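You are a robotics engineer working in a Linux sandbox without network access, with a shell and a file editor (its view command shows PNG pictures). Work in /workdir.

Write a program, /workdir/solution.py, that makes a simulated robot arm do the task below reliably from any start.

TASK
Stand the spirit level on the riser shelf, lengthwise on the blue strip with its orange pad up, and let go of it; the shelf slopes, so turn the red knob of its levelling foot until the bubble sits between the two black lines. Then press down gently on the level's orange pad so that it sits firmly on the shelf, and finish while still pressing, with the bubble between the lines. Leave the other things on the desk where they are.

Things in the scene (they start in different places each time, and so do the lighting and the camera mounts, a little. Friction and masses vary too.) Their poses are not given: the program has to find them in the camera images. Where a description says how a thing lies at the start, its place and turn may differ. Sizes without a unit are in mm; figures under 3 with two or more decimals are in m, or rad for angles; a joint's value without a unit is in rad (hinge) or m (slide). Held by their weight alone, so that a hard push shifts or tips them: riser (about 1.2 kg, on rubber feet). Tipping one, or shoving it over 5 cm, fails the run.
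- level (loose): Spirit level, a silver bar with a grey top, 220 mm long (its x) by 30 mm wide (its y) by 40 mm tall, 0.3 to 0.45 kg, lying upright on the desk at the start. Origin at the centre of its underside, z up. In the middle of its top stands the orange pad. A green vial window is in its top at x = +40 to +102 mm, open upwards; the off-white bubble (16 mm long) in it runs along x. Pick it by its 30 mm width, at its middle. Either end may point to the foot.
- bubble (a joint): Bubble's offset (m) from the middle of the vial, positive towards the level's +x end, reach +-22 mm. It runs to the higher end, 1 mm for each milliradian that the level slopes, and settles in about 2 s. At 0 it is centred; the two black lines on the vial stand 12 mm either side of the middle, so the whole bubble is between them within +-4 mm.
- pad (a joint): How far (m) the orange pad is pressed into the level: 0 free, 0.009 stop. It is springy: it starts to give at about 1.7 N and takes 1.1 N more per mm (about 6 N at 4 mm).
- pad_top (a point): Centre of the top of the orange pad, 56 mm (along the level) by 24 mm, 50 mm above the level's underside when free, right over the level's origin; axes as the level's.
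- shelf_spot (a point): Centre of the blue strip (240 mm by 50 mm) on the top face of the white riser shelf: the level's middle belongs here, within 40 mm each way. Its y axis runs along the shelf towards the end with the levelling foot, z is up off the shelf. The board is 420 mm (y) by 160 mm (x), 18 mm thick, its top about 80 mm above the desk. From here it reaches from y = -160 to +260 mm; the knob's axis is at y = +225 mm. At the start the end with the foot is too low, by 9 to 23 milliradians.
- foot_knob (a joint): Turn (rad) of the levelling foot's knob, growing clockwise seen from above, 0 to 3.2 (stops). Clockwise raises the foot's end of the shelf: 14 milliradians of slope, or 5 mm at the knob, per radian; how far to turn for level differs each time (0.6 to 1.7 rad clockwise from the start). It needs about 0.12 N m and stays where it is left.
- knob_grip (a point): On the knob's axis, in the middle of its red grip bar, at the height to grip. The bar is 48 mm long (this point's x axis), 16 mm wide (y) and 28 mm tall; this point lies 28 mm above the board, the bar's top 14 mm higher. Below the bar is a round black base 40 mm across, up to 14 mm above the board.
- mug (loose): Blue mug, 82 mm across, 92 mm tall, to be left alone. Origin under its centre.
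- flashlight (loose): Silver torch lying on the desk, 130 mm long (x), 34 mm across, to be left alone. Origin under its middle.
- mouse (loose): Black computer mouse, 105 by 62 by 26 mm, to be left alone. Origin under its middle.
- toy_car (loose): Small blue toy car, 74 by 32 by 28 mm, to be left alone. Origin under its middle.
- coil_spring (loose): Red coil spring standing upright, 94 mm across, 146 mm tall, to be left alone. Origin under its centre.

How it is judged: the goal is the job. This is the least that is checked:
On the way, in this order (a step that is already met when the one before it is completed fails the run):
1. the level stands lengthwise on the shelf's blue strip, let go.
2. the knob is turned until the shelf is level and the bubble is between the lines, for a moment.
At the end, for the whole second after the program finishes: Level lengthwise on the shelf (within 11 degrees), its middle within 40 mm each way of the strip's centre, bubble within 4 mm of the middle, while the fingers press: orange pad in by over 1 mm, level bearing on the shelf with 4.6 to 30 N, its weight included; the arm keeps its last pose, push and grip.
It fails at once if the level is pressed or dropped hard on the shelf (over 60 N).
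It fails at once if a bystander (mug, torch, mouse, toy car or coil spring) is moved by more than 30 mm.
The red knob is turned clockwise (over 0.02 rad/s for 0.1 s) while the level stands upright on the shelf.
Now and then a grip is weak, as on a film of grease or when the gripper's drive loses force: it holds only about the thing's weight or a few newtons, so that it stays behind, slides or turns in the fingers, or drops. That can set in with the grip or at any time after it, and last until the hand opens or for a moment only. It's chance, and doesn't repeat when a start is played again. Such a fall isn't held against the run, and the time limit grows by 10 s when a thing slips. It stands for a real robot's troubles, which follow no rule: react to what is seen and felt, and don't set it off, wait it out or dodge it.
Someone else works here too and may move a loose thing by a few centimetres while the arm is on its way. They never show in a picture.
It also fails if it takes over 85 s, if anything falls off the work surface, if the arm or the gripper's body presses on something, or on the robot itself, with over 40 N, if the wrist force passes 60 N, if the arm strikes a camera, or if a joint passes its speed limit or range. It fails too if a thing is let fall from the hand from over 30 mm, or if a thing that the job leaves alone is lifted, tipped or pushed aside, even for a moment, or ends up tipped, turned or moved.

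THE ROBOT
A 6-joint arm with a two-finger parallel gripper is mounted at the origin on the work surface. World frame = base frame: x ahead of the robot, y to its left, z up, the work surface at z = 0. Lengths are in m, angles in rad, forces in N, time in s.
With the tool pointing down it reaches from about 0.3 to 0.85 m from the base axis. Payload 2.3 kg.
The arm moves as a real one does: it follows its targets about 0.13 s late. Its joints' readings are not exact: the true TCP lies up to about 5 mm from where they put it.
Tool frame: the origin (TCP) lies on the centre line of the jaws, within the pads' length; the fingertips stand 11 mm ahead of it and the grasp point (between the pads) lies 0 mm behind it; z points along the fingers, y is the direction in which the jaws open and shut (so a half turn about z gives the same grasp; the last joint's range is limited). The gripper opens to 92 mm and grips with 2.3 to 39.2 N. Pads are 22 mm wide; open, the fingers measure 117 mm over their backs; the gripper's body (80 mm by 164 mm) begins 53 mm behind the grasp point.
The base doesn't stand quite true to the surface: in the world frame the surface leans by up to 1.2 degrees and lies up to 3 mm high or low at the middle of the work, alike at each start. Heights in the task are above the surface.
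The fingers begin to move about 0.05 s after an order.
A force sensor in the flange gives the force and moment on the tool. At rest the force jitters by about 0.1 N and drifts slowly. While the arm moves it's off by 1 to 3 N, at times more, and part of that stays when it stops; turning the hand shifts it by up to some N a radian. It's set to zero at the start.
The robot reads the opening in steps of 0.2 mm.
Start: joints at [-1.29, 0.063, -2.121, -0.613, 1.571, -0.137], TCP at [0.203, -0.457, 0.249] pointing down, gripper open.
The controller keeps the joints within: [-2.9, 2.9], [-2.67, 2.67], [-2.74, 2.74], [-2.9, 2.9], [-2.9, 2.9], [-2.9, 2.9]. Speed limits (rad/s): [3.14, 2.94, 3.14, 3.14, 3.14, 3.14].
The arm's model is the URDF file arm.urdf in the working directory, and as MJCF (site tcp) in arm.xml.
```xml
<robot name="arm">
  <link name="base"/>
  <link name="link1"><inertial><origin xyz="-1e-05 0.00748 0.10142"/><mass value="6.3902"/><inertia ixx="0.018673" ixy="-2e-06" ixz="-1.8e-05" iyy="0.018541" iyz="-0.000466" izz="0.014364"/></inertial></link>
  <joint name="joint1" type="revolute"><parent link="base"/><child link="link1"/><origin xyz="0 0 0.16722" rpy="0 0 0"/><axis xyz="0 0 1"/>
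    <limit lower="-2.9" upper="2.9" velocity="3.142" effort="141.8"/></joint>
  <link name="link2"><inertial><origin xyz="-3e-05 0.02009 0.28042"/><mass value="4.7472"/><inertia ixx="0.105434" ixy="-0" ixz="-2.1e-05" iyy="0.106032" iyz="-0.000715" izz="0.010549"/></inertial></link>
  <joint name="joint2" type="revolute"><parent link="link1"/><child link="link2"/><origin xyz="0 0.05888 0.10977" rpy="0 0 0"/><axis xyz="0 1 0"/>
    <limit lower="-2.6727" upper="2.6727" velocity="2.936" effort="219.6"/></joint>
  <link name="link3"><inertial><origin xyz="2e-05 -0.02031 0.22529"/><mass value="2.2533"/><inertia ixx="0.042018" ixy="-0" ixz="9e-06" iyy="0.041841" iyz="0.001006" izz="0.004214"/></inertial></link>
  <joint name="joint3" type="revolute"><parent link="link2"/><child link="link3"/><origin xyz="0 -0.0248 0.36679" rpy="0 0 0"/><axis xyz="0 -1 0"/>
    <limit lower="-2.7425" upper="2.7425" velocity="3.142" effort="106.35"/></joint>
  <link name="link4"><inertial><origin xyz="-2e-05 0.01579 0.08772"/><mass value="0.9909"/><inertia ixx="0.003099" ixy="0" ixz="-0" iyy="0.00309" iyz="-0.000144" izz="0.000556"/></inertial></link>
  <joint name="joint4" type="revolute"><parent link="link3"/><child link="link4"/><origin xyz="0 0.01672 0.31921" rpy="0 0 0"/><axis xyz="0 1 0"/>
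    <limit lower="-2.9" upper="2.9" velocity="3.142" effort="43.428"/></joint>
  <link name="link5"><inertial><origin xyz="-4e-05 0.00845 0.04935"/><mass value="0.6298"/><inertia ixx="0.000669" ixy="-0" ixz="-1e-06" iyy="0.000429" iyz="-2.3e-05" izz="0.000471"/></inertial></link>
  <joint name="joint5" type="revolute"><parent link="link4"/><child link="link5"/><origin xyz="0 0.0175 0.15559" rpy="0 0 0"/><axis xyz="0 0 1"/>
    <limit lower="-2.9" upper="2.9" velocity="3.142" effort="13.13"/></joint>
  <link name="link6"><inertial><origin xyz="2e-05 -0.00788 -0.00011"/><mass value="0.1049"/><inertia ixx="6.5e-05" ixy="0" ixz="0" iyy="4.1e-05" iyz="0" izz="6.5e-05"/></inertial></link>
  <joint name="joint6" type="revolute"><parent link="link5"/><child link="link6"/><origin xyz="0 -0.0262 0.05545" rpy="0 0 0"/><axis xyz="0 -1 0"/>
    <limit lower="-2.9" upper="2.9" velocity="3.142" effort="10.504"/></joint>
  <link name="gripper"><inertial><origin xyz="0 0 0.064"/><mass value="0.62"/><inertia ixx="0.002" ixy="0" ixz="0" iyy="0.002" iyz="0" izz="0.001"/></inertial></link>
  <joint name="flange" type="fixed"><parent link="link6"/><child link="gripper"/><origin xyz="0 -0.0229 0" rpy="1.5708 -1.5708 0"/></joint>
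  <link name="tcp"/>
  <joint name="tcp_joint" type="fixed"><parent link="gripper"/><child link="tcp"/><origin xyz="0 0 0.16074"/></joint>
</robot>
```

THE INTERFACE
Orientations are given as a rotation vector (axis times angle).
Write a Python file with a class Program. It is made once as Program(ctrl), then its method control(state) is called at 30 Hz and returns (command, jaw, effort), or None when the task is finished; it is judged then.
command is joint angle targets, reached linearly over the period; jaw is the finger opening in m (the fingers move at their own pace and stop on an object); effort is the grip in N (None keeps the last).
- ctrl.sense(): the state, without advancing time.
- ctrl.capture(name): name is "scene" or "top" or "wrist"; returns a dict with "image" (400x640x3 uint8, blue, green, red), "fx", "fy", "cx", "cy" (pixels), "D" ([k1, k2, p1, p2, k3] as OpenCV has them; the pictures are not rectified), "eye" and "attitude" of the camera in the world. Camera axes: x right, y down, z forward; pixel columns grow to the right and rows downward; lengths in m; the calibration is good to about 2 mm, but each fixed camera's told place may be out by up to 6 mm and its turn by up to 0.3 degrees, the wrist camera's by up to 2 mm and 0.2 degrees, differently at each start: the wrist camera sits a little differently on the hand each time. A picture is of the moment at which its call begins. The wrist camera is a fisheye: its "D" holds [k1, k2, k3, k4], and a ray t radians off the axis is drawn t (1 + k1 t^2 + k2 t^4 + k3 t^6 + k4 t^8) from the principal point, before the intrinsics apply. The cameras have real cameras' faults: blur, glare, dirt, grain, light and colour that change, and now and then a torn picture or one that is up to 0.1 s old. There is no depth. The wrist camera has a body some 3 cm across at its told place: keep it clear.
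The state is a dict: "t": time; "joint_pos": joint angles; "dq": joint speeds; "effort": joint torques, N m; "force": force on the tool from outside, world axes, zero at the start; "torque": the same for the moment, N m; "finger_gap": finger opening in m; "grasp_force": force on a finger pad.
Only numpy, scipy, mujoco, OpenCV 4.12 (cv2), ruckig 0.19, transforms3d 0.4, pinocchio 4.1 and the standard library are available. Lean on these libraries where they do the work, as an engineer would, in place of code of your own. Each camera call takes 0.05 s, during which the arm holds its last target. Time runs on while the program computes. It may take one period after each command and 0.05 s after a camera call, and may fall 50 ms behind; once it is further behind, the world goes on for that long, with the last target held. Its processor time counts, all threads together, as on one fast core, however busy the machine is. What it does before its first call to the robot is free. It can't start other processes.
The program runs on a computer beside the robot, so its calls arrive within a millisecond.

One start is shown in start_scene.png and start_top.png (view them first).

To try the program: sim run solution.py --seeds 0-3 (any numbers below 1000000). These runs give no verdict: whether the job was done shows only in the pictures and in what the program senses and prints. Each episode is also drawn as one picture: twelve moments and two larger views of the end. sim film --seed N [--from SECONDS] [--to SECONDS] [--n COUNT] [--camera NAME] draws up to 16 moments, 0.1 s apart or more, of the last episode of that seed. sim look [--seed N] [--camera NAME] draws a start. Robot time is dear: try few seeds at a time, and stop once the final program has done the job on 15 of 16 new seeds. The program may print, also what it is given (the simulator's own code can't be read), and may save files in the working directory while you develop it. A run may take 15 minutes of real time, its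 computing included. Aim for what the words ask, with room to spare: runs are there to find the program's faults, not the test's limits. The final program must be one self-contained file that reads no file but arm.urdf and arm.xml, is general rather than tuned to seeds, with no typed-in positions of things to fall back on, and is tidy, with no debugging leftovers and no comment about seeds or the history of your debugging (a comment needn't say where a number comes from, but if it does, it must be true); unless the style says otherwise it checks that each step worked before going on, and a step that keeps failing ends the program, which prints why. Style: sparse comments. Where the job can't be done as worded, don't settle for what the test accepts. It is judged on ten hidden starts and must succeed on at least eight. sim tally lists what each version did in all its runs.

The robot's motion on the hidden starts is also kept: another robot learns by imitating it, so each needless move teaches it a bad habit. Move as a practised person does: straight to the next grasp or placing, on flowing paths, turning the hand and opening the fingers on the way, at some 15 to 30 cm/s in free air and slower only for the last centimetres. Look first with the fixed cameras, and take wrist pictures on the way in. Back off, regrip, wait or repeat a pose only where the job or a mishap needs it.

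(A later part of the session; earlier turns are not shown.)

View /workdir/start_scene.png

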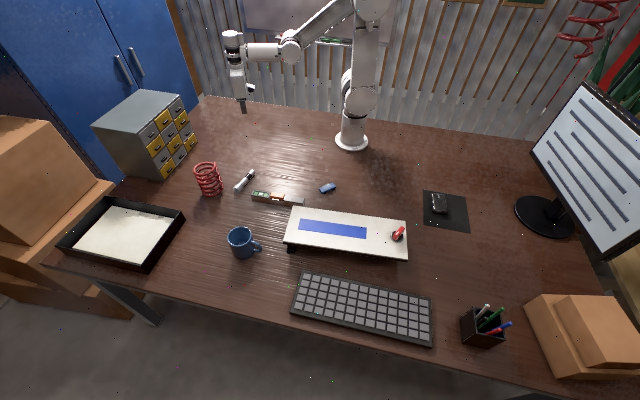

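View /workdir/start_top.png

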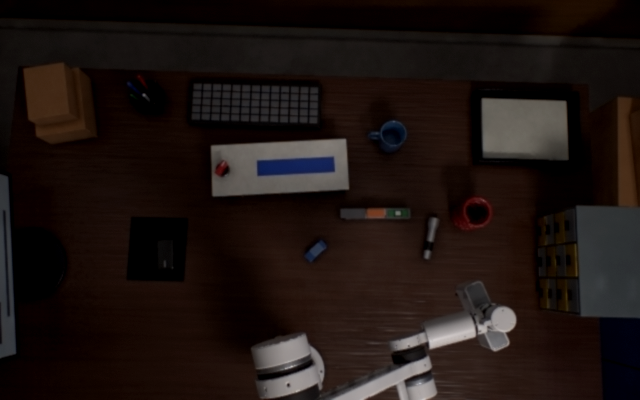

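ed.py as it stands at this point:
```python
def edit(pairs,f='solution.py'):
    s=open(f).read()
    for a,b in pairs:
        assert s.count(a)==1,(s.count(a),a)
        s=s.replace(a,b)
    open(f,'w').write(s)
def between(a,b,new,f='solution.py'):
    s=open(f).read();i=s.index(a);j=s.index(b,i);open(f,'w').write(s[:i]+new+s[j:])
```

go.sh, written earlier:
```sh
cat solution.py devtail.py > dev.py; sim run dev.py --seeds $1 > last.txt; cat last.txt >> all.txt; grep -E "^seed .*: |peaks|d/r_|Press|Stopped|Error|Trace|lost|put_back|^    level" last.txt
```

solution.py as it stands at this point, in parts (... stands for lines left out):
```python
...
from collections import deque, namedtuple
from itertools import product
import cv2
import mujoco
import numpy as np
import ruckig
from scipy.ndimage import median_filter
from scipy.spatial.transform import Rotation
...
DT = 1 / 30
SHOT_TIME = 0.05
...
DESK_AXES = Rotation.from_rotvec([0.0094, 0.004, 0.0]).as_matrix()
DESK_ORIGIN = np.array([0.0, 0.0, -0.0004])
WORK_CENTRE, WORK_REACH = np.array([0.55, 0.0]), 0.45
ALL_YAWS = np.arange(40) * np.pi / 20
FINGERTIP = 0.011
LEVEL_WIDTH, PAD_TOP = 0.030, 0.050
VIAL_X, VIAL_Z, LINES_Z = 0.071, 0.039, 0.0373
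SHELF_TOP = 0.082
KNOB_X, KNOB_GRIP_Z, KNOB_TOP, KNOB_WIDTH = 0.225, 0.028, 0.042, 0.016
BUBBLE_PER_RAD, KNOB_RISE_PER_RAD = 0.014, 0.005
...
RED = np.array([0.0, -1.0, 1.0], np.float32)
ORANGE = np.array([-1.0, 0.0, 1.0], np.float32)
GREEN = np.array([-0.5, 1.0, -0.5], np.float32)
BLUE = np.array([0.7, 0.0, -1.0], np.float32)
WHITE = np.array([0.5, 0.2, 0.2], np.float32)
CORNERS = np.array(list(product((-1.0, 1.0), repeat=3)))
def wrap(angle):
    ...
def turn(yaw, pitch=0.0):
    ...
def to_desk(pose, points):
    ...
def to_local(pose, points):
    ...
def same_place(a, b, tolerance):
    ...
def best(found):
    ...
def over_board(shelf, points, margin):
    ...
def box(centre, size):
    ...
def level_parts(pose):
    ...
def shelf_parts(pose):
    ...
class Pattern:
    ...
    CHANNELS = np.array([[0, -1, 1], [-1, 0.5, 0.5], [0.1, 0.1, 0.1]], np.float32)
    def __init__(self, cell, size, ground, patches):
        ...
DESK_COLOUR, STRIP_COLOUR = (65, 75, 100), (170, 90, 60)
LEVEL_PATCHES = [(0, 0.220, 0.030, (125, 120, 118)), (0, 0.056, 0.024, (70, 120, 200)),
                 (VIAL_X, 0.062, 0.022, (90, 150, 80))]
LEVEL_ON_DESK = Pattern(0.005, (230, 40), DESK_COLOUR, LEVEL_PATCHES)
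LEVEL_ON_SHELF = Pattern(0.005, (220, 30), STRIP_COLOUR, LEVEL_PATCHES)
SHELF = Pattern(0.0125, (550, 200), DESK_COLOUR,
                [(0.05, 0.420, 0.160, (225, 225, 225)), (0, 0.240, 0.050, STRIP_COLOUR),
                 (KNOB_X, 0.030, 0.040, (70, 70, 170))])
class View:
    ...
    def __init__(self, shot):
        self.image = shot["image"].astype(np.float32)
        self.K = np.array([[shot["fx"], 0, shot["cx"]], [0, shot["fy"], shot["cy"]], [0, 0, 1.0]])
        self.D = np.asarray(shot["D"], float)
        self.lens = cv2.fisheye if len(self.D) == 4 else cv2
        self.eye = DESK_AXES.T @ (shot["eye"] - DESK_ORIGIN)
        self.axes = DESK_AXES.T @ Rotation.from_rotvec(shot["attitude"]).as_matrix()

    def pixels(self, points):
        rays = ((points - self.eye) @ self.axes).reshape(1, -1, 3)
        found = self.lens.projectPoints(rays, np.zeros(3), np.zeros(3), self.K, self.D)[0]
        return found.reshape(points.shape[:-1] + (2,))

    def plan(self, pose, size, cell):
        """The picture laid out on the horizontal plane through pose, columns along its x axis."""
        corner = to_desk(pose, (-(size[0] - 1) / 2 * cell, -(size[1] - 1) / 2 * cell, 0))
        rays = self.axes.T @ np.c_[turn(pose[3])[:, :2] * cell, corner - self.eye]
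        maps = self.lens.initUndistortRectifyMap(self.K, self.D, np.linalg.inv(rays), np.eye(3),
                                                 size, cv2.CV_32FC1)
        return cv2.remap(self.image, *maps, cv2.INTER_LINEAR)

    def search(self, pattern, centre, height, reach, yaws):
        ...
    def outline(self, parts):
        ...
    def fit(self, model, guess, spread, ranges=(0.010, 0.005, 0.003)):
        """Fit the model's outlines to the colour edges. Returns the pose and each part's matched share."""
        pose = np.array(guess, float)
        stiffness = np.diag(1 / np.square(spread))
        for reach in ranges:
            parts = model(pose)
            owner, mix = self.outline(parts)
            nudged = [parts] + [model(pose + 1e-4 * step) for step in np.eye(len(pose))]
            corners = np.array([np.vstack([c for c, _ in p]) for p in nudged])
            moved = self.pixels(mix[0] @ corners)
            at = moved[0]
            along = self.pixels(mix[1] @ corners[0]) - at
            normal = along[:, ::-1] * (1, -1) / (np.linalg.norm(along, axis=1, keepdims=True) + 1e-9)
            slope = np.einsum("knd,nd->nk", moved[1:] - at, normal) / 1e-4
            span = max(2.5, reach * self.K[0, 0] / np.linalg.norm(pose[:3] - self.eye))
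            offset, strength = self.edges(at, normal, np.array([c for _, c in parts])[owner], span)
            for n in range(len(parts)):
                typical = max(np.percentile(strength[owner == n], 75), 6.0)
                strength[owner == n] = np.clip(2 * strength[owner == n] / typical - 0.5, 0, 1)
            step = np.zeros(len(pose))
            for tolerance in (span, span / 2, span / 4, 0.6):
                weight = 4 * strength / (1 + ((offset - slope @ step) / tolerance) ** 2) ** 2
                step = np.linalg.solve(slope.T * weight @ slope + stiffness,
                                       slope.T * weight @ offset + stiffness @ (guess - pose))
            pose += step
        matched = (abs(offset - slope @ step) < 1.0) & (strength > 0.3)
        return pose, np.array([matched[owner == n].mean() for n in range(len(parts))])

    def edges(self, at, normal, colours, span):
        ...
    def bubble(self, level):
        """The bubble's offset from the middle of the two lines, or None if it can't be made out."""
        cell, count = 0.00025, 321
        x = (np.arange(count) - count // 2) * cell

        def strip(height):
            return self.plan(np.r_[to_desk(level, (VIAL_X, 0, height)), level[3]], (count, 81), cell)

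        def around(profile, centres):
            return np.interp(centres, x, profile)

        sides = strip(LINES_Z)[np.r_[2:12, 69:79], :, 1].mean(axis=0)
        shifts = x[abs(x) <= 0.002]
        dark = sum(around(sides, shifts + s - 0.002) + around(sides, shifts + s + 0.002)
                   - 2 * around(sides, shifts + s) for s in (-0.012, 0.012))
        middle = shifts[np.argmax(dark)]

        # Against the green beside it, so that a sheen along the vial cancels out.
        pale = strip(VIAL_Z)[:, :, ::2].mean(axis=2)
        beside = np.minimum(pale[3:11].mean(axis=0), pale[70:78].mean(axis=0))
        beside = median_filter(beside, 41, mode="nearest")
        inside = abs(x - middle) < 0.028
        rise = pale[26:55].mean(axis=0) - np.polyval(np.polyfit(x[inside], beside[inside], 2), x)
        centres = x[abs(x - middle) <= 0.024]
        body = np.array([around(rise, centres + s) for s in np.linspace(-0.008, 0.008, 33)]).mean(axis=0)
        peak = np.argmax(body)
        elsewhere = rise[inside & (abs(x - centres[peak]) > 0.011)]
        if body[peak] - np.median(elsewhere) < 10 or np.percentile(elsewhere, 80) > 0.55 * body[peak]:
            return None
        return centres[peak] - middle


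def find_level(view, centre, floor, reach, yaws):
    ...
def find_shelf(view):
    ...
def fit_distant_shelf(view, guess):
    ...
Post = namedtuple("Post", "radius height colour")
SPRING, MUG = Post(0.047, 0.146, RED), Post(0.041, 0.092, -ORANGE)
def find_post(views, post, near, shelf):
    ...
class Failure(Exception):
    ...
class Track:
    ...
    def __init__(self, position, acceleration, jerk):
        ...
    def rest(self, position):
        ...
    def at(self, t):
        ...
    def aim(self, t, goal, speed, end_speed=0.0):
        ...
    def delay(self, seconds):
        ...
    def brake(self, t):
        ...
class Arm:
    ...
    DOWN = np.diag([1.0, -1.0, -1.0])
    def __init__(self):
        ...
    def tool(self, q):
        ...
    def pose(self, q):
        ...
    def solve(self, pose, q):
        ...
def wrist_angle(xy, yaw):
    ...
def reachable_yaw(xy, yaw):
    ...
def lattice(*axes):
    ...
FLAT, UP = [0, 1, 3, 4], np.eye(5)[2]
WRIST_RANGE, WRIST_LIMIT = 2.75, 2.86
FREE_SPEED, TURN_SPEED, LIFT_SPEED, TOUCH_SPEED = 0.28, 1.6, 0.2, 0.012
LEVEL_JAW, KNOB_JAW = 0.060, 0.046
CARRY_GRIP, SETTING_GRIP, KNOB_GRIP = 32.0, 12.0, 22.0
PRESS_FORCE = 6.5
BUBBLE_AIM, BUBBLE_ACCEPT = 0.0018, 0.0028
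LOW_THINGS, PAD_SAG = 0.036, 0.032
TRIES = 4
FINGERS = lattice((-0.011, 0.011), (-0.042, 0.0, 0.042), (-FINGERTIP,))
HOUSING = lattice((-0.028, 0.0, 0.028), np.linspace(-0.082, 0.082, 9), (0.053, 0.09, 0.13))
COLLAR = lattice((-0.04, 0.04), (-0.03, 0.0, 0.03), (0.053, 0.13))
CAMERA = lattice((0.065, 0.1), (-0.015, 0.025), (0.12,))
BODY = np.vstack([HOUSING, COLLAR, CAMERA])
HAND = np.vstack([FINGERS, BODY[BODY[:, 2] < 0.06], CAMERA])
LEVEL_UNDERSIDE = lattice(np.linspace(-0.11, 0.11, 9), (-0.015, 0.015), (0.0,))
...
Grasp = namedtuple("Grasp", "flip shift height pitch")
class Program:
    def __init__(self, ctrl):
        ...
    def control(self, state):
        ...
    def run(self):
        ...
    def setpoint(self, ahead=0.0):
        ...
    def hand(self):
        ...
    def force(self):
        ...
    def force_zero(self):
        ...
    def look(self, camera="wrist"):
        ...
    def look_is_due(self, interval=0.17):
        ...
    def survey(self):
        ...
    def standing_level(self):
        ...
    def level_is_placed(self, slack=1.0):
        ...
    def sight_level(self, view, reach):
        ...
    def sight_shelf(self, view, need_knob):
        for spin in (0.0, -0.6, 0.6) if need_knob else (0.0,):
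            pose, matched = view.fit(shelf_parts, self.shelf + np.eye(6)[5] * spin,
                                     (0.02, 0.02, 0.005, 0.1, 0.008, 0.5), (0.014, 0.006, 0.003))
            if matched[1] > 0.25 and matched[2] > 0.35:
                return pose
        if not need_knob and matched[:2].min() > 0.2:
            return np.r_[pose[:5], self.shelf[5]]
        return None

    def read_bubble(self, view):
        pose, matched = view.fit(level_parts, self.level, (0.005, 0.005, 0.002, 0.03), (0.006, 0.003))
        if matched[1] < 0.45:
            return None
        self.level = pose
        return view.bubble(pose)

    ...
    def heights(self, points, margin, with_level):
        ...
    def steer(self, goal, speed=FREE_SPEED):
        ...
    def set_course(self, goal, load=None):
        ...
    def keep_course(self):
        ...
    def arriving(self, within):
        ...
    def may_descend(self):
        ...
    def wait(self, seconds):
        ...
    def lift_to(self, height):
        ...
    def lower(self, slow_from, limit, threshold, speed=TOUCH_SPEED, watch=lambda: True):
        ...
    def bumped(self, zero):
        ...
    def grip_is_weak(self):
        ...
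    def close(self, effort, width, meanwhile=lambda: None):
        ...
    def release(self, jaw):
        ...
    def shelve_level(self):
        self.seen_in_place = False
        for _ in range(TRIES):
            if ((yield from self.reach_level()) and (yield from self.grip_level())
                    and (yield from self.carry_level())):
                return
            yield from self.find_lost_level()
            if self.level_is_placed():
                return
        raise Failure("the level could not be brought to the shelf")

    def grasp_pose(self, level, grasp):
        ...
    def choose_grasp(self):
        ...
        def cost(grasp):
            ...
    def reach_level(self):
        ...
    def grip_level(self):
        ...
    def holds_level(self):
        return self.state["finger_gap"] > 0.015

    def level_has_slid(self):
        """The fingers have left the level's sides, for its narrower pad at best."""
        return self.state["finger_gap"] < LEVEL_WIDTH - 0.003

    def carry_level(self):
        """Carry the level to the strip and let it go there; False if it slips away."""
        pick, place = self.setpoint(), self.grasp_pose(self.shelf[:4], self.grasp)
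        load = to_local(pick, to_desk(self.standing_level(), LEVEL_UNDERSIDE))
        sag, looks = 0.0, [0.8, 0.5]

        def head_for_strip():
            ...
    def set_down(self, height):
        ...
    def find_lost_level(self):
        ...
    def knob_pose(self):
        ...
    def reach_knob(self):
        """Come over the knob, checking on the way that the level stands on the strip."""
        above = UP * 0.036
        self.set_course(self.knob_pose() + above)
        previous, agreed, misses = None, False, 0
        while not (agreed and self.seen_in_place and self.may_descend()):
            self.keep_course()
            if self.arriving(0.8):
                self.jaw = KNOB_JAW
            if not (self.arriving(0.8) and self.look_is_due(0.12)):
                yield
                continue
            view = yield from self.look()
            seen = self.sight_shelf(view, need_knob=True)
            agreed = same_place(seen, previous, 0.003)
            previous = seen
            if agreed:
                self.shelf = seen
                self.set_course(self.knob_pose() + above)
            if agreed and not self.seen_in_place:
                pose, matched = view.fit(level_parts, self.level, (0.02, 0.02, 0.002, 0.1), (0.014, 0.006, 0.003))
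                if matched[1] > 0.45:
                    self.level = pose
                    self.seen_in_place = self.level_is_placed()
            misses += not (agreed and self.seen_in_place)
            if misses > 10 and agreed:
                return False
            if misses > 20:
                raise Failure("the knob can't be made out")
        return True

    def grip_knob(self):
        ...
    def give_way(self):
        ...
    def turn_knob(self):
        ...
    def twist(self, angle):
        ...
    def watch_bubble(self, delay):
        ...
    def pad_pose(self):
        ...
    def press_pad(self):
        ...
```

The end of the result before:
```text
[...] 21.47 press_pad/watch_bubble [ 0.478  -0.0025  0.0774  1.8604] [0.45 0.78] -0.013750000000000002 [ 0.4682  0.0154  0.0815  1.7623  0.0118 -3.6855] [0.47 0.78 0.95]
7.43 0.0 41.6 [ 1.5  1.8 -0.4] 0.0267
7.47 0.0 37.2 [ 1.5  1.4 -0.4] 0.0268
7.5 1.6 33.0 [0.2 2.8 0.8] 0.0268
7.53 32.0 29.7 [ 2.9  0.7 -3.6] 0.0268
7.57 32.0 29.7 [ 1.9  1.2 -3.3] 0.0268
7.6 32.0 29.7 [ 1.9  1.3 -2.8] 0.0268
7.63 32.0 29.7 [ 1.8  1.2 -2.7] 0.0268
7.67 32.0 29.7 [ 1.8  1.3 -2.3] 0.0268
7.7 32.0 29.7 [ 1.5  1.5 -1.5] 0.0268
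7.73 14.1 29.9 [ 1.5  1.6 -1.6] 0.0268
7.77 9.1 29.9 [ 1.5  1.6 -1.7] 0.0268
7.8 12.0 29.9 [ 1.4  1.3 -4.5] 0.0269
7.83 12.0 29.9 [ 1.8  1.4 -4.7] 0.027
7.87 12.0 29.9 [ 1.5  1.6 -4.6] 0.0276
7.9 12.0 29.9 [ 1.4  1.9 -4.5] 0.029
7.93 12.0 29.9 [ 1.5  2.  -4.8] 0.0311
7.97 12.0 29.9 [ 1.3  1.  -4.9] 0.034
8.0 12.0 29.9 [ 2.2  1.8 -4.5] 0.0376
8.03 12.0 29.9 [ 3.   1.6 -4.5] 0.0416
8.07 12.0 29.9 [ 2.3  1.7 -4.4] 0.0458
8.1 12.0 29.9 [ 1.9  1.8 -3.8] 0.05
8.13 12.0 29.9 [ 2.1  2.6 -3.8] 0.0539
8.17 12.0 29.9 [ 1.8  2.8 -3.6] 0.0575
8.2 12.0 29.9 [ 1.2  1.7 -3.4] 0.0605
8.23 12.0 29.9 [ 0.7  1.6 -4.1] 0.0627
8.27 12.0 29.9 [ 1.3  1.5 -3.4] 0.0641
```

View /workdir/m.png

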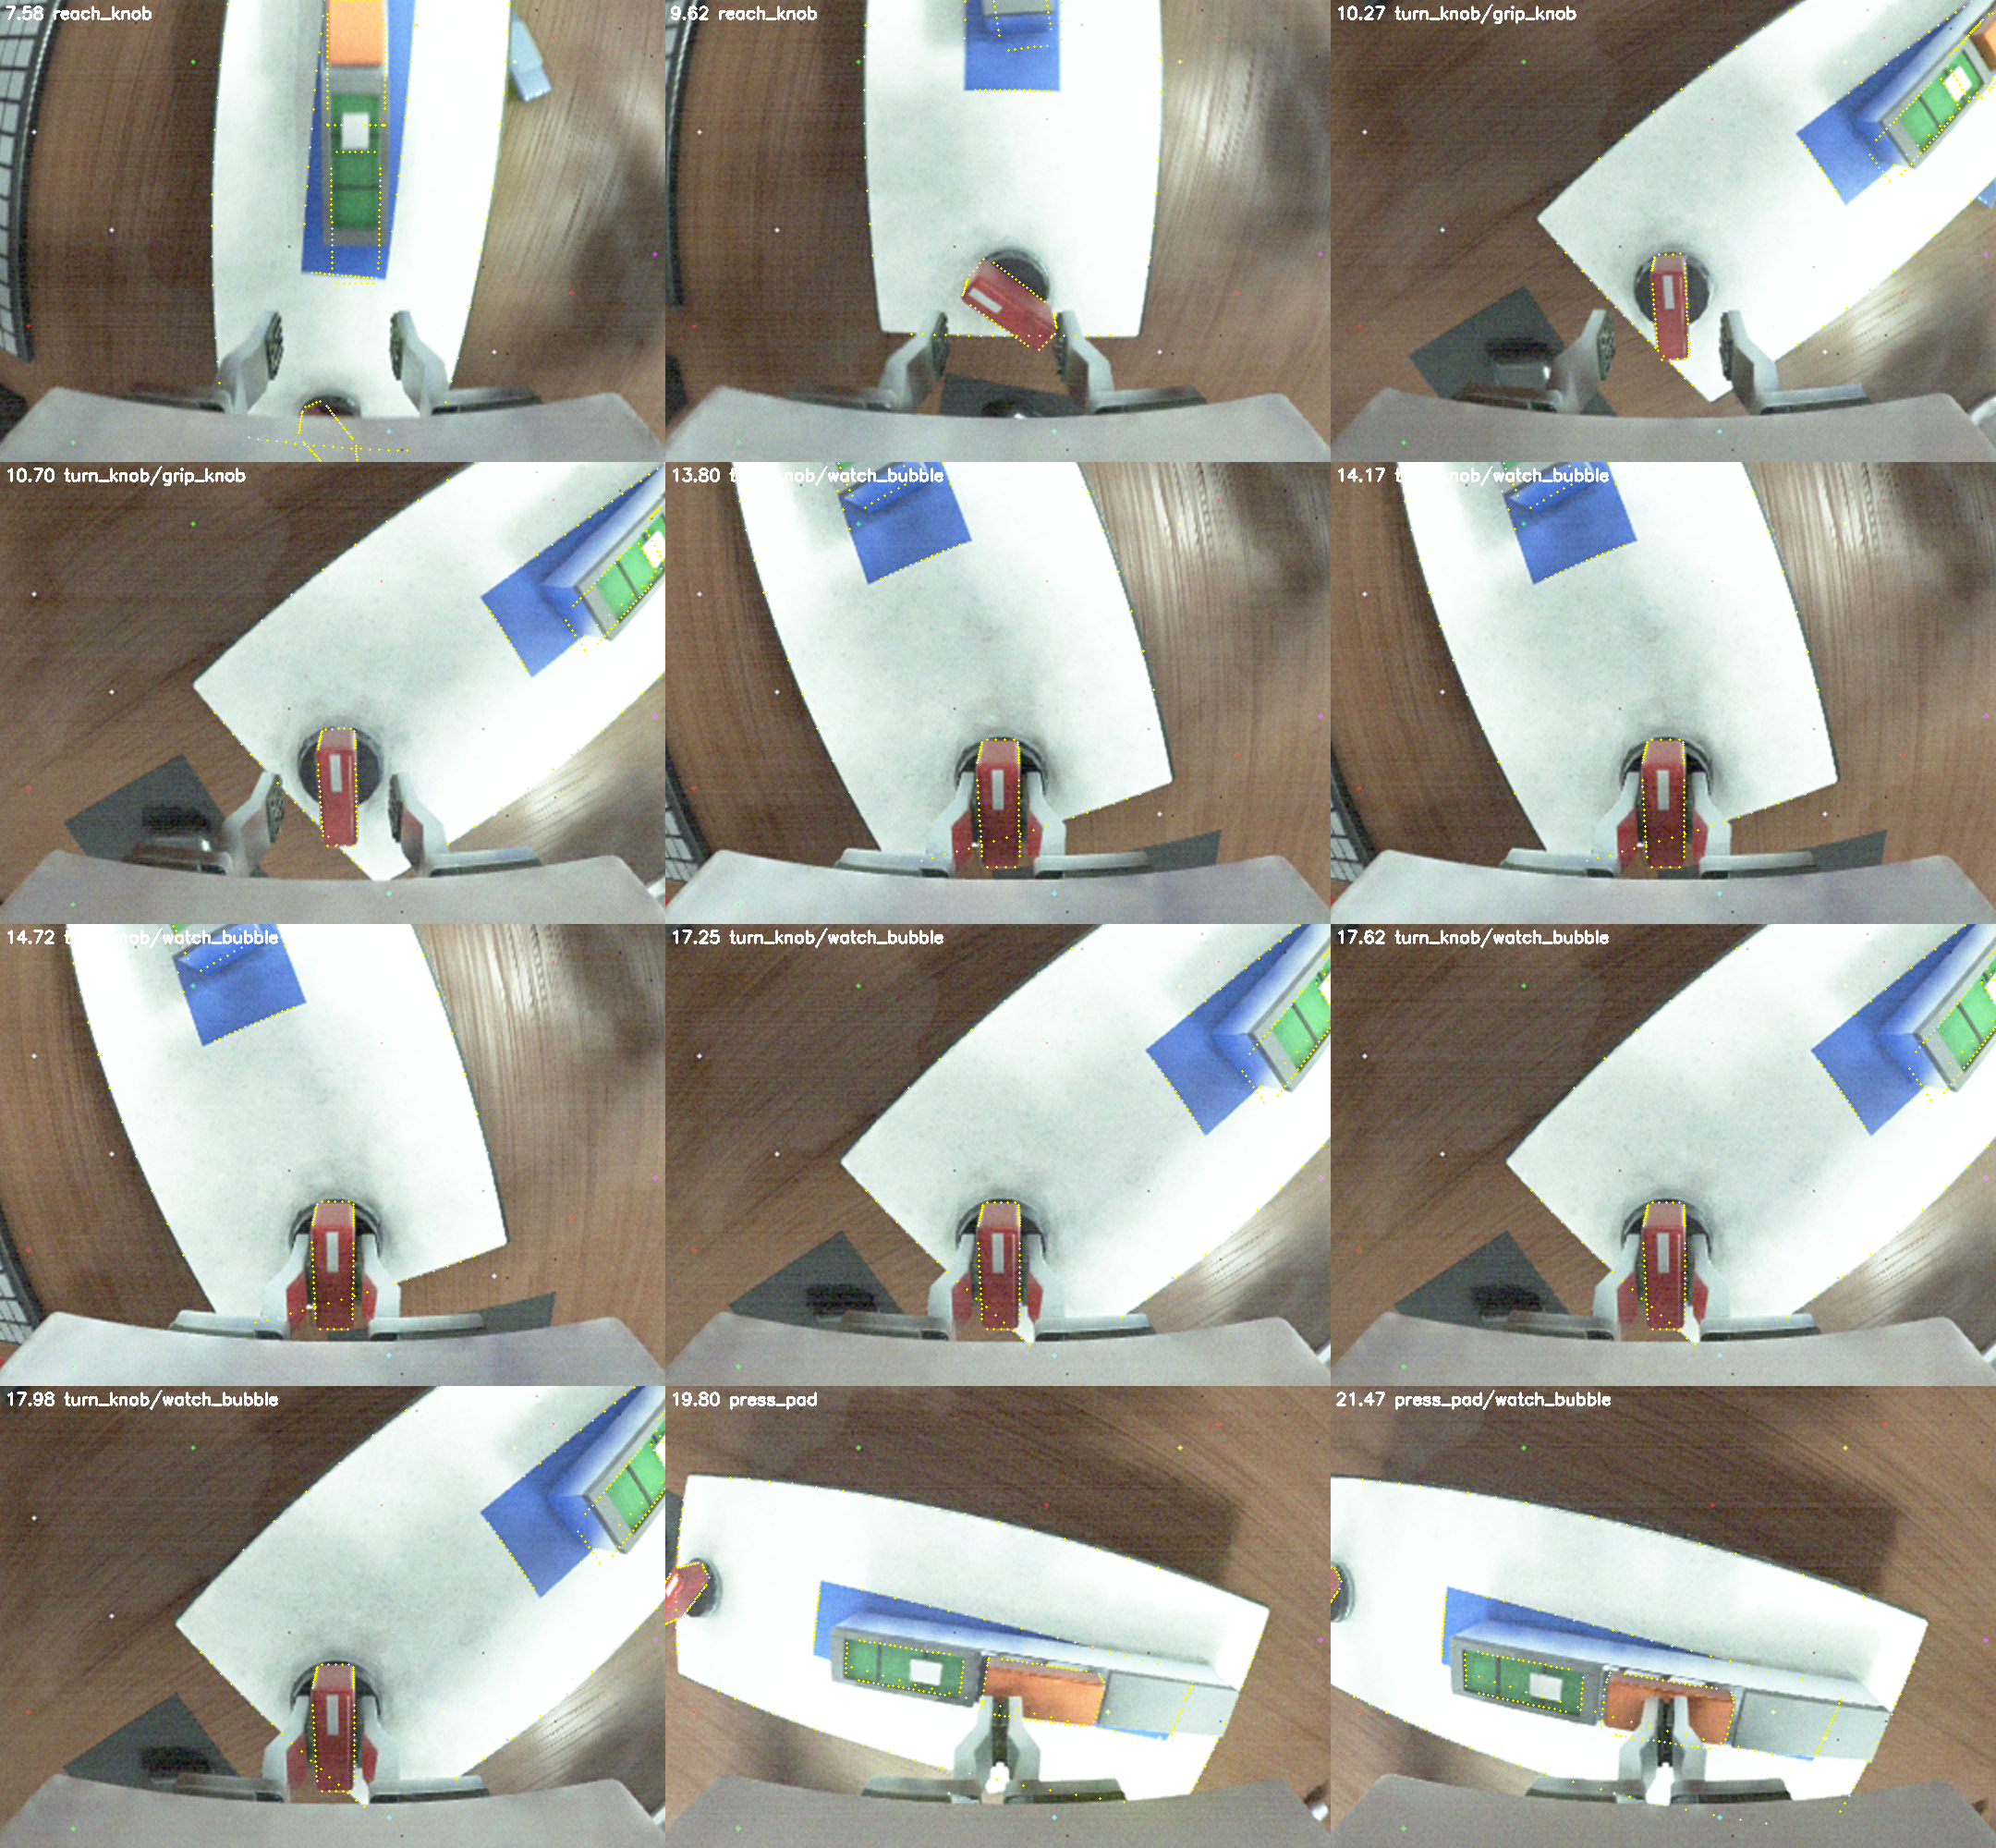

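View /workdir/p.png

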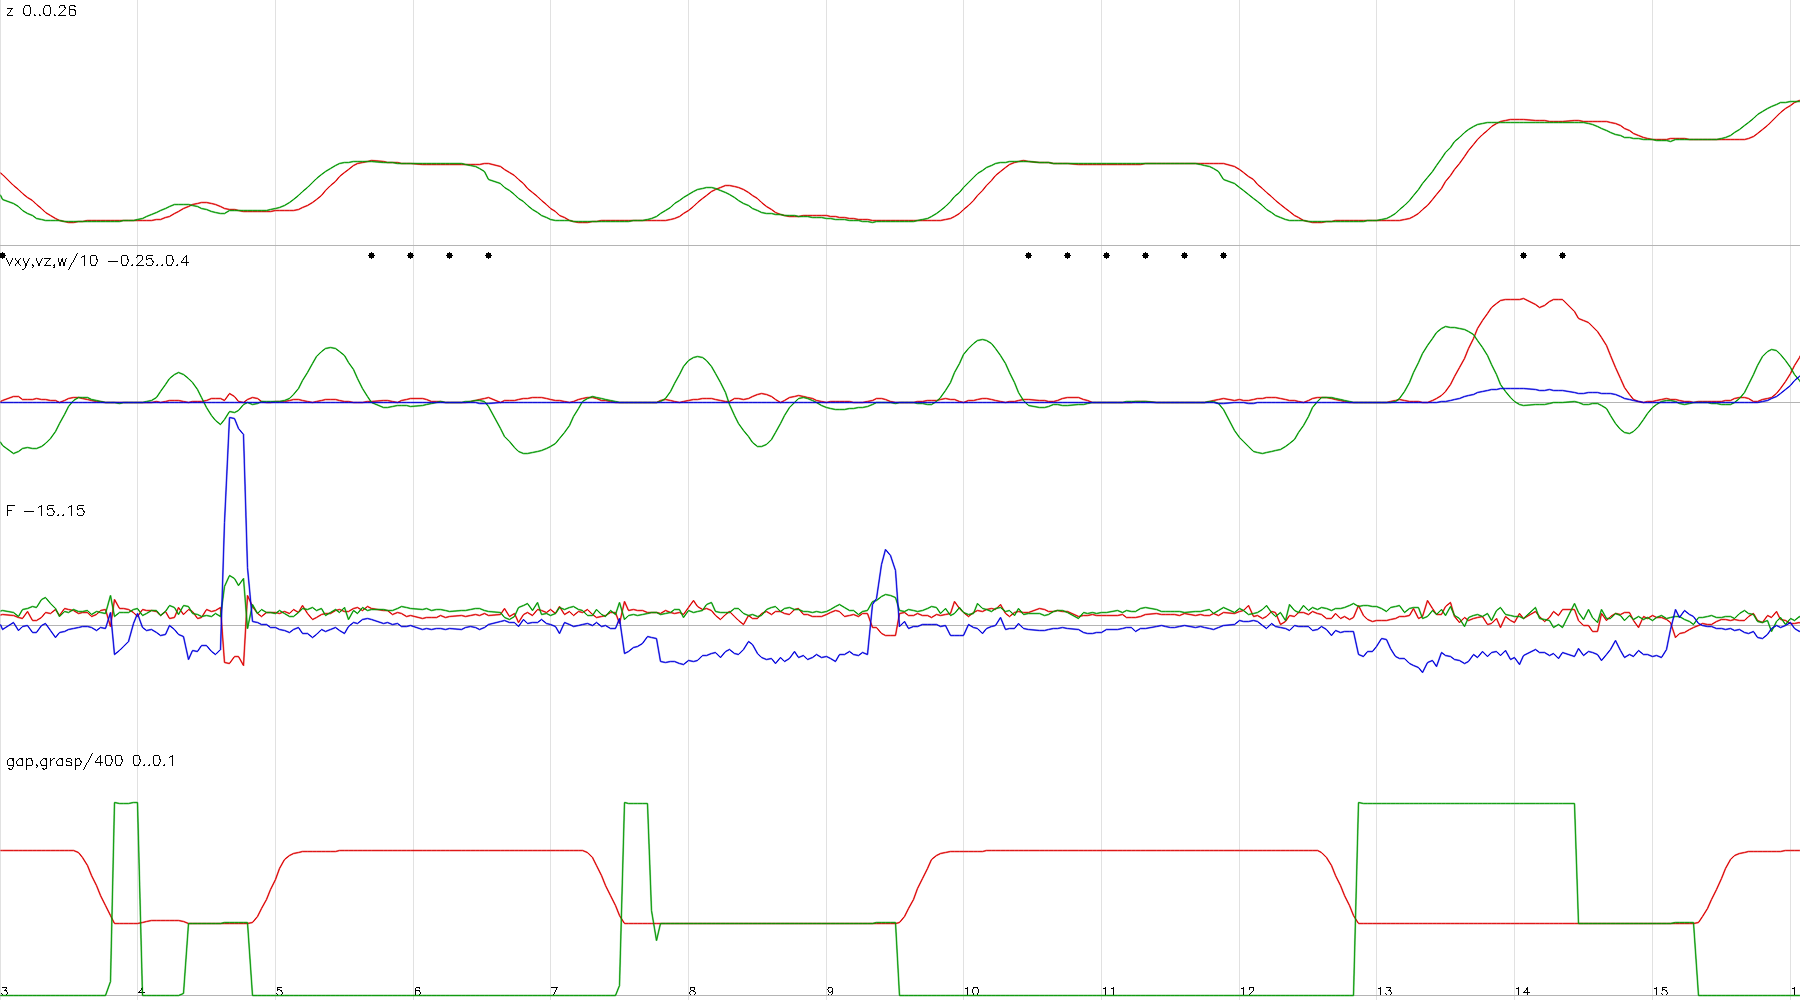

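```bash
cd /workdir; python - <<'E'
import pickle,glob,numpy as np
for f in sorted(glob.glob('d/r_*')):
    pics,log=pickle.load(open(f,'rb'))
    c=[l[0]['grasp_force'] for l in log if l[1].endswith('carry_level') and l[0]['grasp_force']!=0 and abs(l[0]['grasp_force']-12)>.5]
    k=[l[0]['grasp_force'] for l in log if 'twist' in l[1]]
    fz=[l[0]['force'][2] for l in log if 'carry' in l[1]]
    print(f[-14:],np.round([min(c,default=0),min(k,default=0),max(fz,default=0)],1))
from ed import *
edit([("""        self.lens = cv2.fisheye if len(self.D) == 4 else cv2
""","""        self.on_wrist = len(self.D) == 4
        self.lens = cv2.fisheye if self.on_wrist else cv2
"""),
("""            for n in range(len(parts)):
                typical""","""            strength *= ~self.behind_hand(mix[0] @ corners[0])
            for n in range(len(parts)):
                typical"""),
("""    def plan(self""","""    def behind_hand(self, points):
        rays = (points - self.eye) @ self.axes
        return self.on_wrist & (rays[:, 1] > 0.42 * rays[:, 2]) & (abs(rays[:, 0]) < 2.6 * rays[:, 1])

    def plan(self"""),
("""        middle = shifts[np.argmax(dark)]
""","""        middle = shifts[np.argmax(dark)]
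        self.dark = dark.max() / np.median(sides)
"""),
])
E
cat > t8.py <<'E'
import pickle,glob,time
from solution import *
np.set_printoptions(precision=2,suppress=True,linewidth=250)
for f in sorted(glob.glob('d/r_*')):
    pics,log=pickle.load(open(f,'rb'));o=[];km=[]
    for t,n,w,c,L,S in pics:
        if n!='wrist' or not('knob' in w or 'press' in w):continue
        v=View(c);sc=v.search(LEVEL_ON_SHELF,L,S[2]+.044,.04,L[3]+np.arange(-1,2)*.15)
        p,m=v.fit(level_parts,np.array([sc[1],sc[2],S[2],sc[3]]),(.02,.02,.001,.3));b=v.bubble(p)
        o.append(f"{w[0]}{sc[0]:.1f}/{m[0]:.1f},{m[1]:.1f}/{v.dark:.2f}/{np.nan if b is None else b*1000:.0f}")
        if 'reach' in w: km.append(v.fit(shelf_parts,S,(0.02, 0.02, 0.005, 0.1, 0.008, 0.5), (0.014, 0.006, 0.003))[1][2])
    print(f[-14:],*o[::2][:12],np.array(km))
E
python t8.py
```

```text
223159.413.pkl [32.  21.7  3.6]
223272.768.pkl [0 0 0]
223272.863.pkl [32.  21.7  7.8]
223272.956.pkl [32.  21.7  8. ]
223273.052.pkl [32.  21.9  8.8]
223282.045.pkl [32.  21.6  5.1]
223311.393.pkl [ 9.7 21.8 11.5]
223419.701.pkl [18.  21.6 10.3]
223419.874.pkl [32.  21.7  6.4]
223420.040.pkl [24.  21.8  1.7]
223463.004.pkl [32.  21.8  7. ]
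223466.503.pkl [32.  21.7 10.6]
223468.616.pkl [32.  21.8  8.4]
223480.056.pkl [32.  21.8  7.5]
621.786273.pkl [ 2.3 21.8  4.6]
621.981780.pkl [32.   2.3 10.9]
622.040972.pkl [32.  21.8  6.3]
622.132497.pkl [0.  0.  0.8]
864.453376.pkl [32.  21.7 24.9]
864.558512.pkl [32.  21.8 43.3]
864.741634.pkl [32.  21.8 11.3]
864.987433.pkl [14.1 21.7 25.9]
223159.413.pkl r0.9/0.7,0.7/0.57/-19 r0.9/0.9,1.0/1.34/-20 r0.9/1.0,0.9/1.57/-19 r0.9/1.0,0.8/1.75/-19 r0.9/1.0,0.9/1.71/-19 r0.9/1.0,0.9/1.53/-19 t0.8/0.7,0.7/1.33/-20 t0.4/0.0,0.5/0.04/-12 p0.9/1.0,0.6/0.77/1 p0.8/0.5,0.9/2.15/1 p0.8/0.5,0.9/2.15/0 [0.07 0.68 0.59 0.73 0.64 0.72 0.79 0.88 0.97 0.88 0.98]
223272.768.pkl []
223272.863.pkl r0.9/0.5,0.8/0.62/-14 r0.9/0.5,0.9/0.52/-15 r0.8/0.5,0.9/0.95/-16 r0.9/0.5,0.9/0.93/-16 t0.9/0.5,0.9/0.92/-16 t0.8/0.4,0.9/0.88/-16 t0.5/0.0,0.6/0.02/-12 p0.9/0.6,0.7/0.61/0 p0.8/0.3,0.8/1.37/0 p0.8/0.3,0.8/1.39/0 [0.   0.07 0.77 0.84 0.86 0.79 0.82]
223272.956.pkl r0.9/0.8,0.7/0.84/-15 r0.9/0.8,0.7/1.08/-15 t0.9/0.5,0.7/1.29/-15 t0.9/0.5,0.7/1.26/-16 t0.4/0.0,0.9/1.79/-0 t0.4/0.0,0.9/1.80/0 p0.9/0.4,0.9/0.57/0 p0.8/0.4,0.8/0.74/0 [0.78 0.64 0.52]
223273.052.pkl r0.8/0.8,1.0/0.44/-12 r0.9/0.5,1.0/0.78/-13 r0.9/0.6,0.9/1.16/-13 t0.9/0.6,0.9/1.36/-12 t0.9/0.6,0.8/1.29/-12 t0.5/0.0,0.8/2.02/0 t0.5/0.0,0.8/2.03/0 p0.9/0.5,0.9/1.01/1 p0.7/0.3,0.8/1.45/0 [0.   0.12 0.62 0.62 0.6  0.59]
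223282.045.pkl r0.9/0.6,0.6/0.28/-18 t0.9/0.8,1.0/1.07/-18 t0.9/0.6,1.0/1.43/-18 t0.8/0.3,0.8/1.52/-18 t0.4/0.0,0.9/1.00/0 p0.9/0.9,0.7/1.18/1 p0.8/0.5,0.9/1.94/1 p0.8/0.5,0.9/1.93/0 [0.7  0.71]
223311.393.pkl r0.9/1.0,0.8/0.81/-15 r0.9/0.5,1.0/0.80/-16 r0.9/0.6,0.9/1.38/-16 r0.9/0.6,0.9/1.37/-16 t0.9/0.5,0.9/1.42/-16 t0.8/0.5,0.9/1.37/-16 t0.4/0.0,0.9/1.18/0 p0.9/0.8,0.6/0.61/0 p0.8/0.5,0.9/1.82/0 p0.8/0.5,0.9/1.85/-0 [0.   0.18 0.67 1.   1.   1.   1.  ]
223419.701.pkl r0.9/0.8,0.9/0.37/-21 r0.9/0.5,0.9/0.28/-21 r0.9/0.5,0.8/0.51/-21 r0.9/0.5,0.9/0.59/-21 t0.9/0.5,0.9/0.60/-21 t0.8/0.4,0.8/0.56/-21 t0.4/0.0,0.9/1.34/1 p0.9/0.6,0.8/0.38/1 p0.8/0.5,0.8/0.75/0 p0.8/0.5,0.8/0.78/0 [0.   0.   0.78 0.62 0.6  0.6  0.71]
223419.874.pkl r0.4/0.1,0.6/0.57/nan r0.8/0.9,0.9/0.92/-20 r0.8/0.5,0.9/1.17/-20 t0.8/0.5,0.7/1.07/-20 t0.8/0.5,0.7/1.10/-20 t0.4/0.0,0.8/2.21/0 t0.4/0.0,0.8/2.27/1 p0.8/0.5,0.9/0.77/1 p0.7/0.1,0.9/1.36/1 p0.7/0.2,0.9/1.37/1 p0.7/0.1,0.9/1.37/1 p0.7/0.2,0.9/1.38/1 [0.64 0.72 0.52 0.62 0.54]
223420.040.pkl r0.9/0.8,0.9/0.95/-13 r0.9/0.5,1.0/0.97/-14 r0.9/0.5,0.9/1.51/-14 r0.9/0.6,0.9/1.62/-14 t0.9/0.5,0.9/1.50/-14 t0.4/0.0,0.8/1.84/0 t0.4/0.0,0.8/1.84/0 t0.4/0.0,0.8/1.86/0 t0.4/0.0,0.8/1.94/0 p0.9/0.8,0.8/1.29/0 p0.8/0.5,0.9/1.99/0 [0.   0.09 0.75 1.   0.98 1.   1.  ]
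223463.004.pkl r0.9/0.8,0.9/0.61/-16 r0.9/0.5,0.9/0.54/-17 r0.9/0.4,0.9/0.96/-18 r0.9/0.4,0.9/1.02/-17 t0.9/0.6,0.9/0.93/-17 t0.5/0.1,0.9/1.29/1 t0.5/0.1,0.9/1.22/1 p0.9/0.5,0.9/0.78/1 p0.7/0.5,0.9/1.54/0 [0.   0.14 0.69 0.97 0.97 0.97 1.  ]
223466.503.pkl r0.8/0.8,0.9/1.01/-17 r0.9/0.4,1.0/0.83/-18 r0.9/0.4,1.0/1.15/-19 t0.9/0.4,0.9/0.98/-18 t0.8/0.4,0.9/0.97/-18 t0.5/0.0,0.8/2.16/0 t0.5/0.0,0.8/2.11/0 p0.9/0.6,0.9/1.25/1 p0.8/0.5,0.9/1.75/0 [0.   0.14 0.77 0.74 0.93]
223468.616.pkl r0.9/1.0,0.8/0.86/-14 r0.9/0.8,1.0/0.95/-14 r0.9/0.7,0.9/1.50/-14 t0.9/0.8,0.9/1.32/-14 t0.8/0.7,0.8/1.48/-15 t0.4/0.0,0.8/1.96/1 p0.9/1.0,0.6/0.59/1 p0.8/0.5,0.9/1.81/0 p0.8/0.5,0.9/1.78/0 [0.   0.28 0.53 0.73 0.97]
223480.056.pkl r0.9/0.9,0.7/0.94/-20 t0.9/0.9,0.9/1.49/-20 t0.9/0.7,0.8/1.56/-20 t0.8/0.7,0.6/1.68/-20 t0.7/0.3,0.9/1.93/2 t0.5/0.1,0.9/1.96/0 t0.5/0.1,0.9/1.93/-0 p0.9/0.9,0.9/1.27/-1 p0.8/0.5,0.9/1.76/-1 [0.6  0.66]
621.786273.pkl r0.9/1.0,0.8/0.67/-19 r0.9/0.4,0.9/0.85/-19 r0.9/0.4,0.9/1.29/-18 t0.9/0.5,0.9/1.27/-18 t0.8/0.4,0.9/1.22/-19 t0.4/0.0,0.9/1.57/1 p0.9/0.6,0.7/1.25/0 p0.7/0.5,0.9/1.54/0 p0.7/0.5,0.9/1.44/0 [0.   0.28 0.84 0.98 0.9  0.71]
621.981780.pkl r0.8/0.9,0.8/0.67/nan r0.9/0.5,1.0/0.87/-17 r0.8/0.6,0.8/1.47/-17 t0.8/0.6,0.8/1.26/-16 t0.8/0.6,0.6/1.62/-16 r0.8/0.3,0.9/1.61/-14 t0.9/0.6,0.9/1.41/-12 t0.8/0.6,0.7/1.66/-12 t0.5/0.0,0.8/2.51/0 p0.9/0.5,0.8/1.10/-0 p0.7/0.3,0.8/1.58/0 p0.7/0.3,0.8/1.58/-0 [0.   0.16 0.48 0.71 0.6  0.71 0.59]
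622.040972.pkl r0.9/0.7,0.9/0.78/-19 r0.9/0.5,0.9/0.61/-20 t0.9/0.5,0.9/1.64/-20 t0.9/0.5,0.7/1.49/-20 t0.6/0.1,0.9/2.13/1 t0.6/0.1,0.9/2.11/1 p0.9/0.4,0.9/0.92/1 p0.7/0.2,0.9/1.30/1 [0.   0.07 0.62 0.6 ]
622.132497.pkl []
864.453376.pkl r0.4/0.2,0.3/0.21/nan t0.9/0.8,0.7/1.03/-22 t0.8/0.7,0.7/1.35/-22 t0.6/0.1,0.9/1.49/1 t0.6/0.1,0.9/1.54/2 p0.8/0.5,0.9/1.78/1 p0.8/0.5,0.9/1.81/0 [0.7  0.69]
864.558512.pkl r0.9/1.0,0.8/0.79/-14 r0.4/0.0,0.7/1.04/-14 r0.5/0.2,0.8/0.96/-14 t0.9/0.6,0.7/0.87/-14 t0.8/0.6,0.7/0.85/-14 t0.4/0.0,0.8/1.38/3 t0.4/0.0,0.8/1.39/4 t0.4/0.0,0.8/1.37/3 t0.4/0.0,0.8/1.40/3 t0.8/0.6,0.5/1.05/-15 t0.8/0.6,0.4/1.08/-15 p0.9/0.5,0.8/0.37/-13 [0.   0.09 0.22 0.76 0.93 0.73 0.95 0.57]
864.741634.pkl r0.9/1.0,0.7/1.00/-15 r0.9/0.8,1.0/0.99/-16 t0.9/0.7,0.9/1.64/-16 t0.9/0.7,0.9/1.43/-16 t0.4/0.0,0.9/1.36/0 p0.9/1.0,0.6/1.00/1 p0.8/0.5,0.9/1.95/-0 [0.   0.27 0.71 0.74]
864.987433.pkl r0.8/0.3,0.7/0.68/-21 r0.9/0.5,0.8/0.67/-22 t0.8/0.5,0.8/1.04/-22 t0.8/0.5,0.5/0.91/-22 t0.5/0.2,0.9/1.71/0 p0.9/0.6,0.8/0.97/0 p0.8/0.4,0.8/1.39/0 [0.   0.26 0.78 0.62]
```

```bash
cd /workdir; python - <<'E'
import pickle,glob,numpy as np
pics,log=pickle.load(open('d/r_1799223311.393.pkl','rb'))
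print([(round(l[0]['t'],2),round(l[0]['grasp_force'],1)) for l in log if 'carry' in l[1]][::2])
from ed import *
edit([("""        self.dark = dark.max() / np.median(sides)
""","""        if dark.max() < 0.25 * np.median(sides):
            return None
"""),
("view.fit(level_parts, self.level, (0.005, 0.005, 0.002, 0.03), (0.006, 0.003))","view.fit(level_parts, self.standing_level(), (0.005, 0.005, 0.002, 0.03), (0.006, 0.003))"),
("matched[2] > 0.35:","matched[2] > 0.45:"),
("agreed = same_place(seen, previous, 0.003)","agreed = same_place(seen, previous, 0.003) and abs(seen[5] - previous[5]) < 0.12"),
("""                pose, matched = view.fit(level_parts, self.level, (0.02, 0.02, 0.002, 0.1), (0.014, 0.006, 0.003))
                if matched[1] > 0.45:
                    self.level = pose
""","""                level = self.sight_level(view, 0.04)
                if level is not None:
                    self.level = level
"""),
])
E
sh go.sh 40-47
```

```text
[(3.23, 32.0), (3.3, 32.0), (3.37, 13.2), (3.43, 9.9), (3.5, 9.7), (3.57, 32.0), (3.63, 32.0), (3.7, 32.0), (3.77, 32.0), (3.83, 32.0), (3.9, 32.0), (3.97, 32.0), (4.03, 32.0), (4.1, 32.0), (4.17, 32.0), (4.23, 32.0), (4.3, 32.0), (4.37, 32.0), (4.43, 32.0), (4.5, 32.0), (4.57, 32.0), (4.63, 32.0), (4.7, 32.0), (4.77, 32.0), (4.83, 32.0), (4.9, 32.0), (4.97, 32.0), (5.03, 32.0), (5.15, 32.0), (5.22, 32.0), (5.28, 32.0), (5.35, 32.0), (5.47, 32.0), (5.53, 12.0), (5.6, 12.0), (5.67, 12.0), (5.73, 12.0), (5.8, 12.0), (5.87, 12.0), (5.93, 12.0), (6.0, 12.0), (6.07, 12.0), (6.13, 12.0), (6.2, 12.0), (6.27, 12.0), (6.33, 12.0), (6.4, 12.0), (6.47, 12.0), (6.53, 12.0), (6.6, 0.0)]
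seed 40: ran (18.24 s, 0.24 s of it while the program computed)
  peaks (forces smoothed over 0.04 s; joint_speed as a share of its limit): {'wrist_N': 7.65, 'joint_speed': 0.69}
    d/r_1799224000.401243.pkl
    Stopped: pressing the pad, but the bubble can't be read
    level [0.6238 0.0071 0.0809 1.4175] shelf [ 0.6232  0.0031  0.0831  1.3689 -0.0015 -1.9312] [0.    0.    0.026 0.   ] q6max 2.15
        riser moved top [ 1.7  0.4 -8.4] 0.67
        riser moved scene [-0.1  0.9 -0.2] 0.81
seed 41: ran (17.45 s, 0.23 s of it while the program computed)
  peaks (forces smoothed over 0.04 s; joint_speed as a share of its limit): {'wrist_N': 9.59, 'joint_speed': 0.7}; upsets: ['level was moved 15 mm at 1.3 s']
    d/r_1799224000.550042.pkl
    Pressing with 6.9 N, bubble at +0.5 mm
    level [0.5621 0.0536 0.0833 1.7191] shelf [ 0.559   0.0503  0.0862  1.7074  0.0037 -1.7566] [3.1416 0.     0.026  0.    ] q6max 2.11
        riser moved top [ 0.3 -0.6 -3.3] 0.73
        riser moved scene [-0.6  1.6 10.3] 0.56
seed 42: ran (19.02 s, 0.32 s of it while the program computed)
  peaks (forces smoothed over 0.04 s; joint_speed as a share of its limit): {'wrist_N': 9.35, 'joint_speed': 0.68}
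    d/r_1799224000.577440.pkl
    Pressing with 6.3 N, bubble at +0.2 mm
    level [0.6289 0.0538 0.0821 1.6649] shelf [ 0.6302  0.0514  0.0853  1.651   0.0048 -1.9025] [0.    0.    0.026 0.   ] q6max 2.22
        riser moved top [ 0.3  0.2 -1.1] 0.75
        riser moved scene [-1.1  0.5  5.5] 0.78
seed 43: ran (18.5 s, 0.22 s of it while the program computed)
  peaks (forces smoothed over 0.04 s; joint_speed as a share of its limit): {'wrist_N': 9.68, 'joint_speed': 0.7}
    d/r_1799224000.456711.pkl
    Pressing with 6.5 N, bubble at +0.8 mm
    level [0.568  0.0176 0.0821 1.7222] shelf [ 0.5671  0.0134  0.0855  1.7087  0.0041 -1.6516] [0.    0.    0.026 0.   ] q6max 1.94
        riser moved top [ 1.  -0.6 -0. ] 0.69
        riser moved scene [-0.8  0.3 19.4] 0.83
seed 44: ran (17.43 s, 0.28 s of it while the program computed)
  peaks (forces smoothed over 0.04 s; joint_speed as a share of its limit): {'wrist_N': 8.25, 'joint_speed': 0.7}
    d/r_1799224040.099282.pkl
    Pressing with 6.2 N, bubble at +0.0 mm
    level [ 0.5733 -0.0384  0.0829  1.7789] shelf [ 0.5677 -0.0392  0.0859  1.7672  0.0012 -1.4971] [3.1416 0.     0.026  0.    ] q6max 1.72
        riser moved top [ 0.9  0.4 -7. ] 0.54
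        riser moved scene [-0.7  1.   1.5] 0.78
seed 45: ran (17.62 s, 0.21 s of it while the program computed)
  peaks (forces smoothed over 0.04 s; joint_speed as a share of its limit): {'wrist_N': 7.28, 'joint_speed': 0.73}
    d/r_1799224042.025617.pkl
    Pressing with 6.4 N, bubble at +0.5 mm
    level [0.5828 0.004  0.0813 1.7327] shelf [ 0.5791  0.0022  0.0843  1.6994  0.0046 -1.6879] [3.1416 0.     0.026  0.    ] q6max 1.96
        riser moved top [ 0.5 -0.3 -4.9] 0.69
        riser moved scene [-0.5  0.2  3.8] 0.76
seed 46: ran (17.88 s, 0.17 s of it while the program computed)
  peaks (forces smoothed over 0.04 s; joint_speed as a share of its limit): {'wrist_N': 8.23, 'joint_speed': 0.76}
    d/r_1799224046.041356.pkl
    Pressing with 6.6 N, bubble at +0.2 mm
    level [0.6094 0.0286 0.0822 1.6368] shelf [ 0.6064  0.0236  0.0849  1.6179  0.0021 -1.7685] [3.1416 0.     0.026  0.    ] q6max 2.05
        riser moved top [0.2 0.1 0.4] 0.74
        riser moved scene [-0.2  0.6  5.9] 0.78
seed 47: ran (18.55 s, 0.28 s of it while the program computed)
  peaks (forces smoothed over 0.04 s; joint_speed as a share of its limit): {'wrist_N': 8.71, 'joint_speed': 0.71}
    d/r_1799224047.771558.pkl
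    Pressing with 6.6 N, bubble at +0.0 mm
    level [0.462  0.1261 0.0794 1.3986] shelf [ 0.4592  0.1225  0.0837  1.3895  0.0075 -1.9661] [3.1416 0.     0.026  0.    ] q6max 2.45
        riser moved top [ 0.8  0.4 -4.8] 0.76
        riser moved scene [-1.4  1.   9.3] 0.82
seed 40 drawn, picture: /workdir/pics/film_39_40.png
seed 41 drawn, picture: /workdir/pics/film_39_41.png
seed 42 drawn, picture: /workdir/pics/film_39_42.png
seed 43 drawn, picture: /workdir/pics/film_39_43.png
seed 44 drawn, picture: /workdir/pics/film_39_44.png
seed 45 drawn, picture: /workdir/pics/film_39_45.png
seed 46 drawn, picture: /workdir/pics/film_39_46.png
seed 47 drawn, picture: /workdir/pics/film_39_47.png
```

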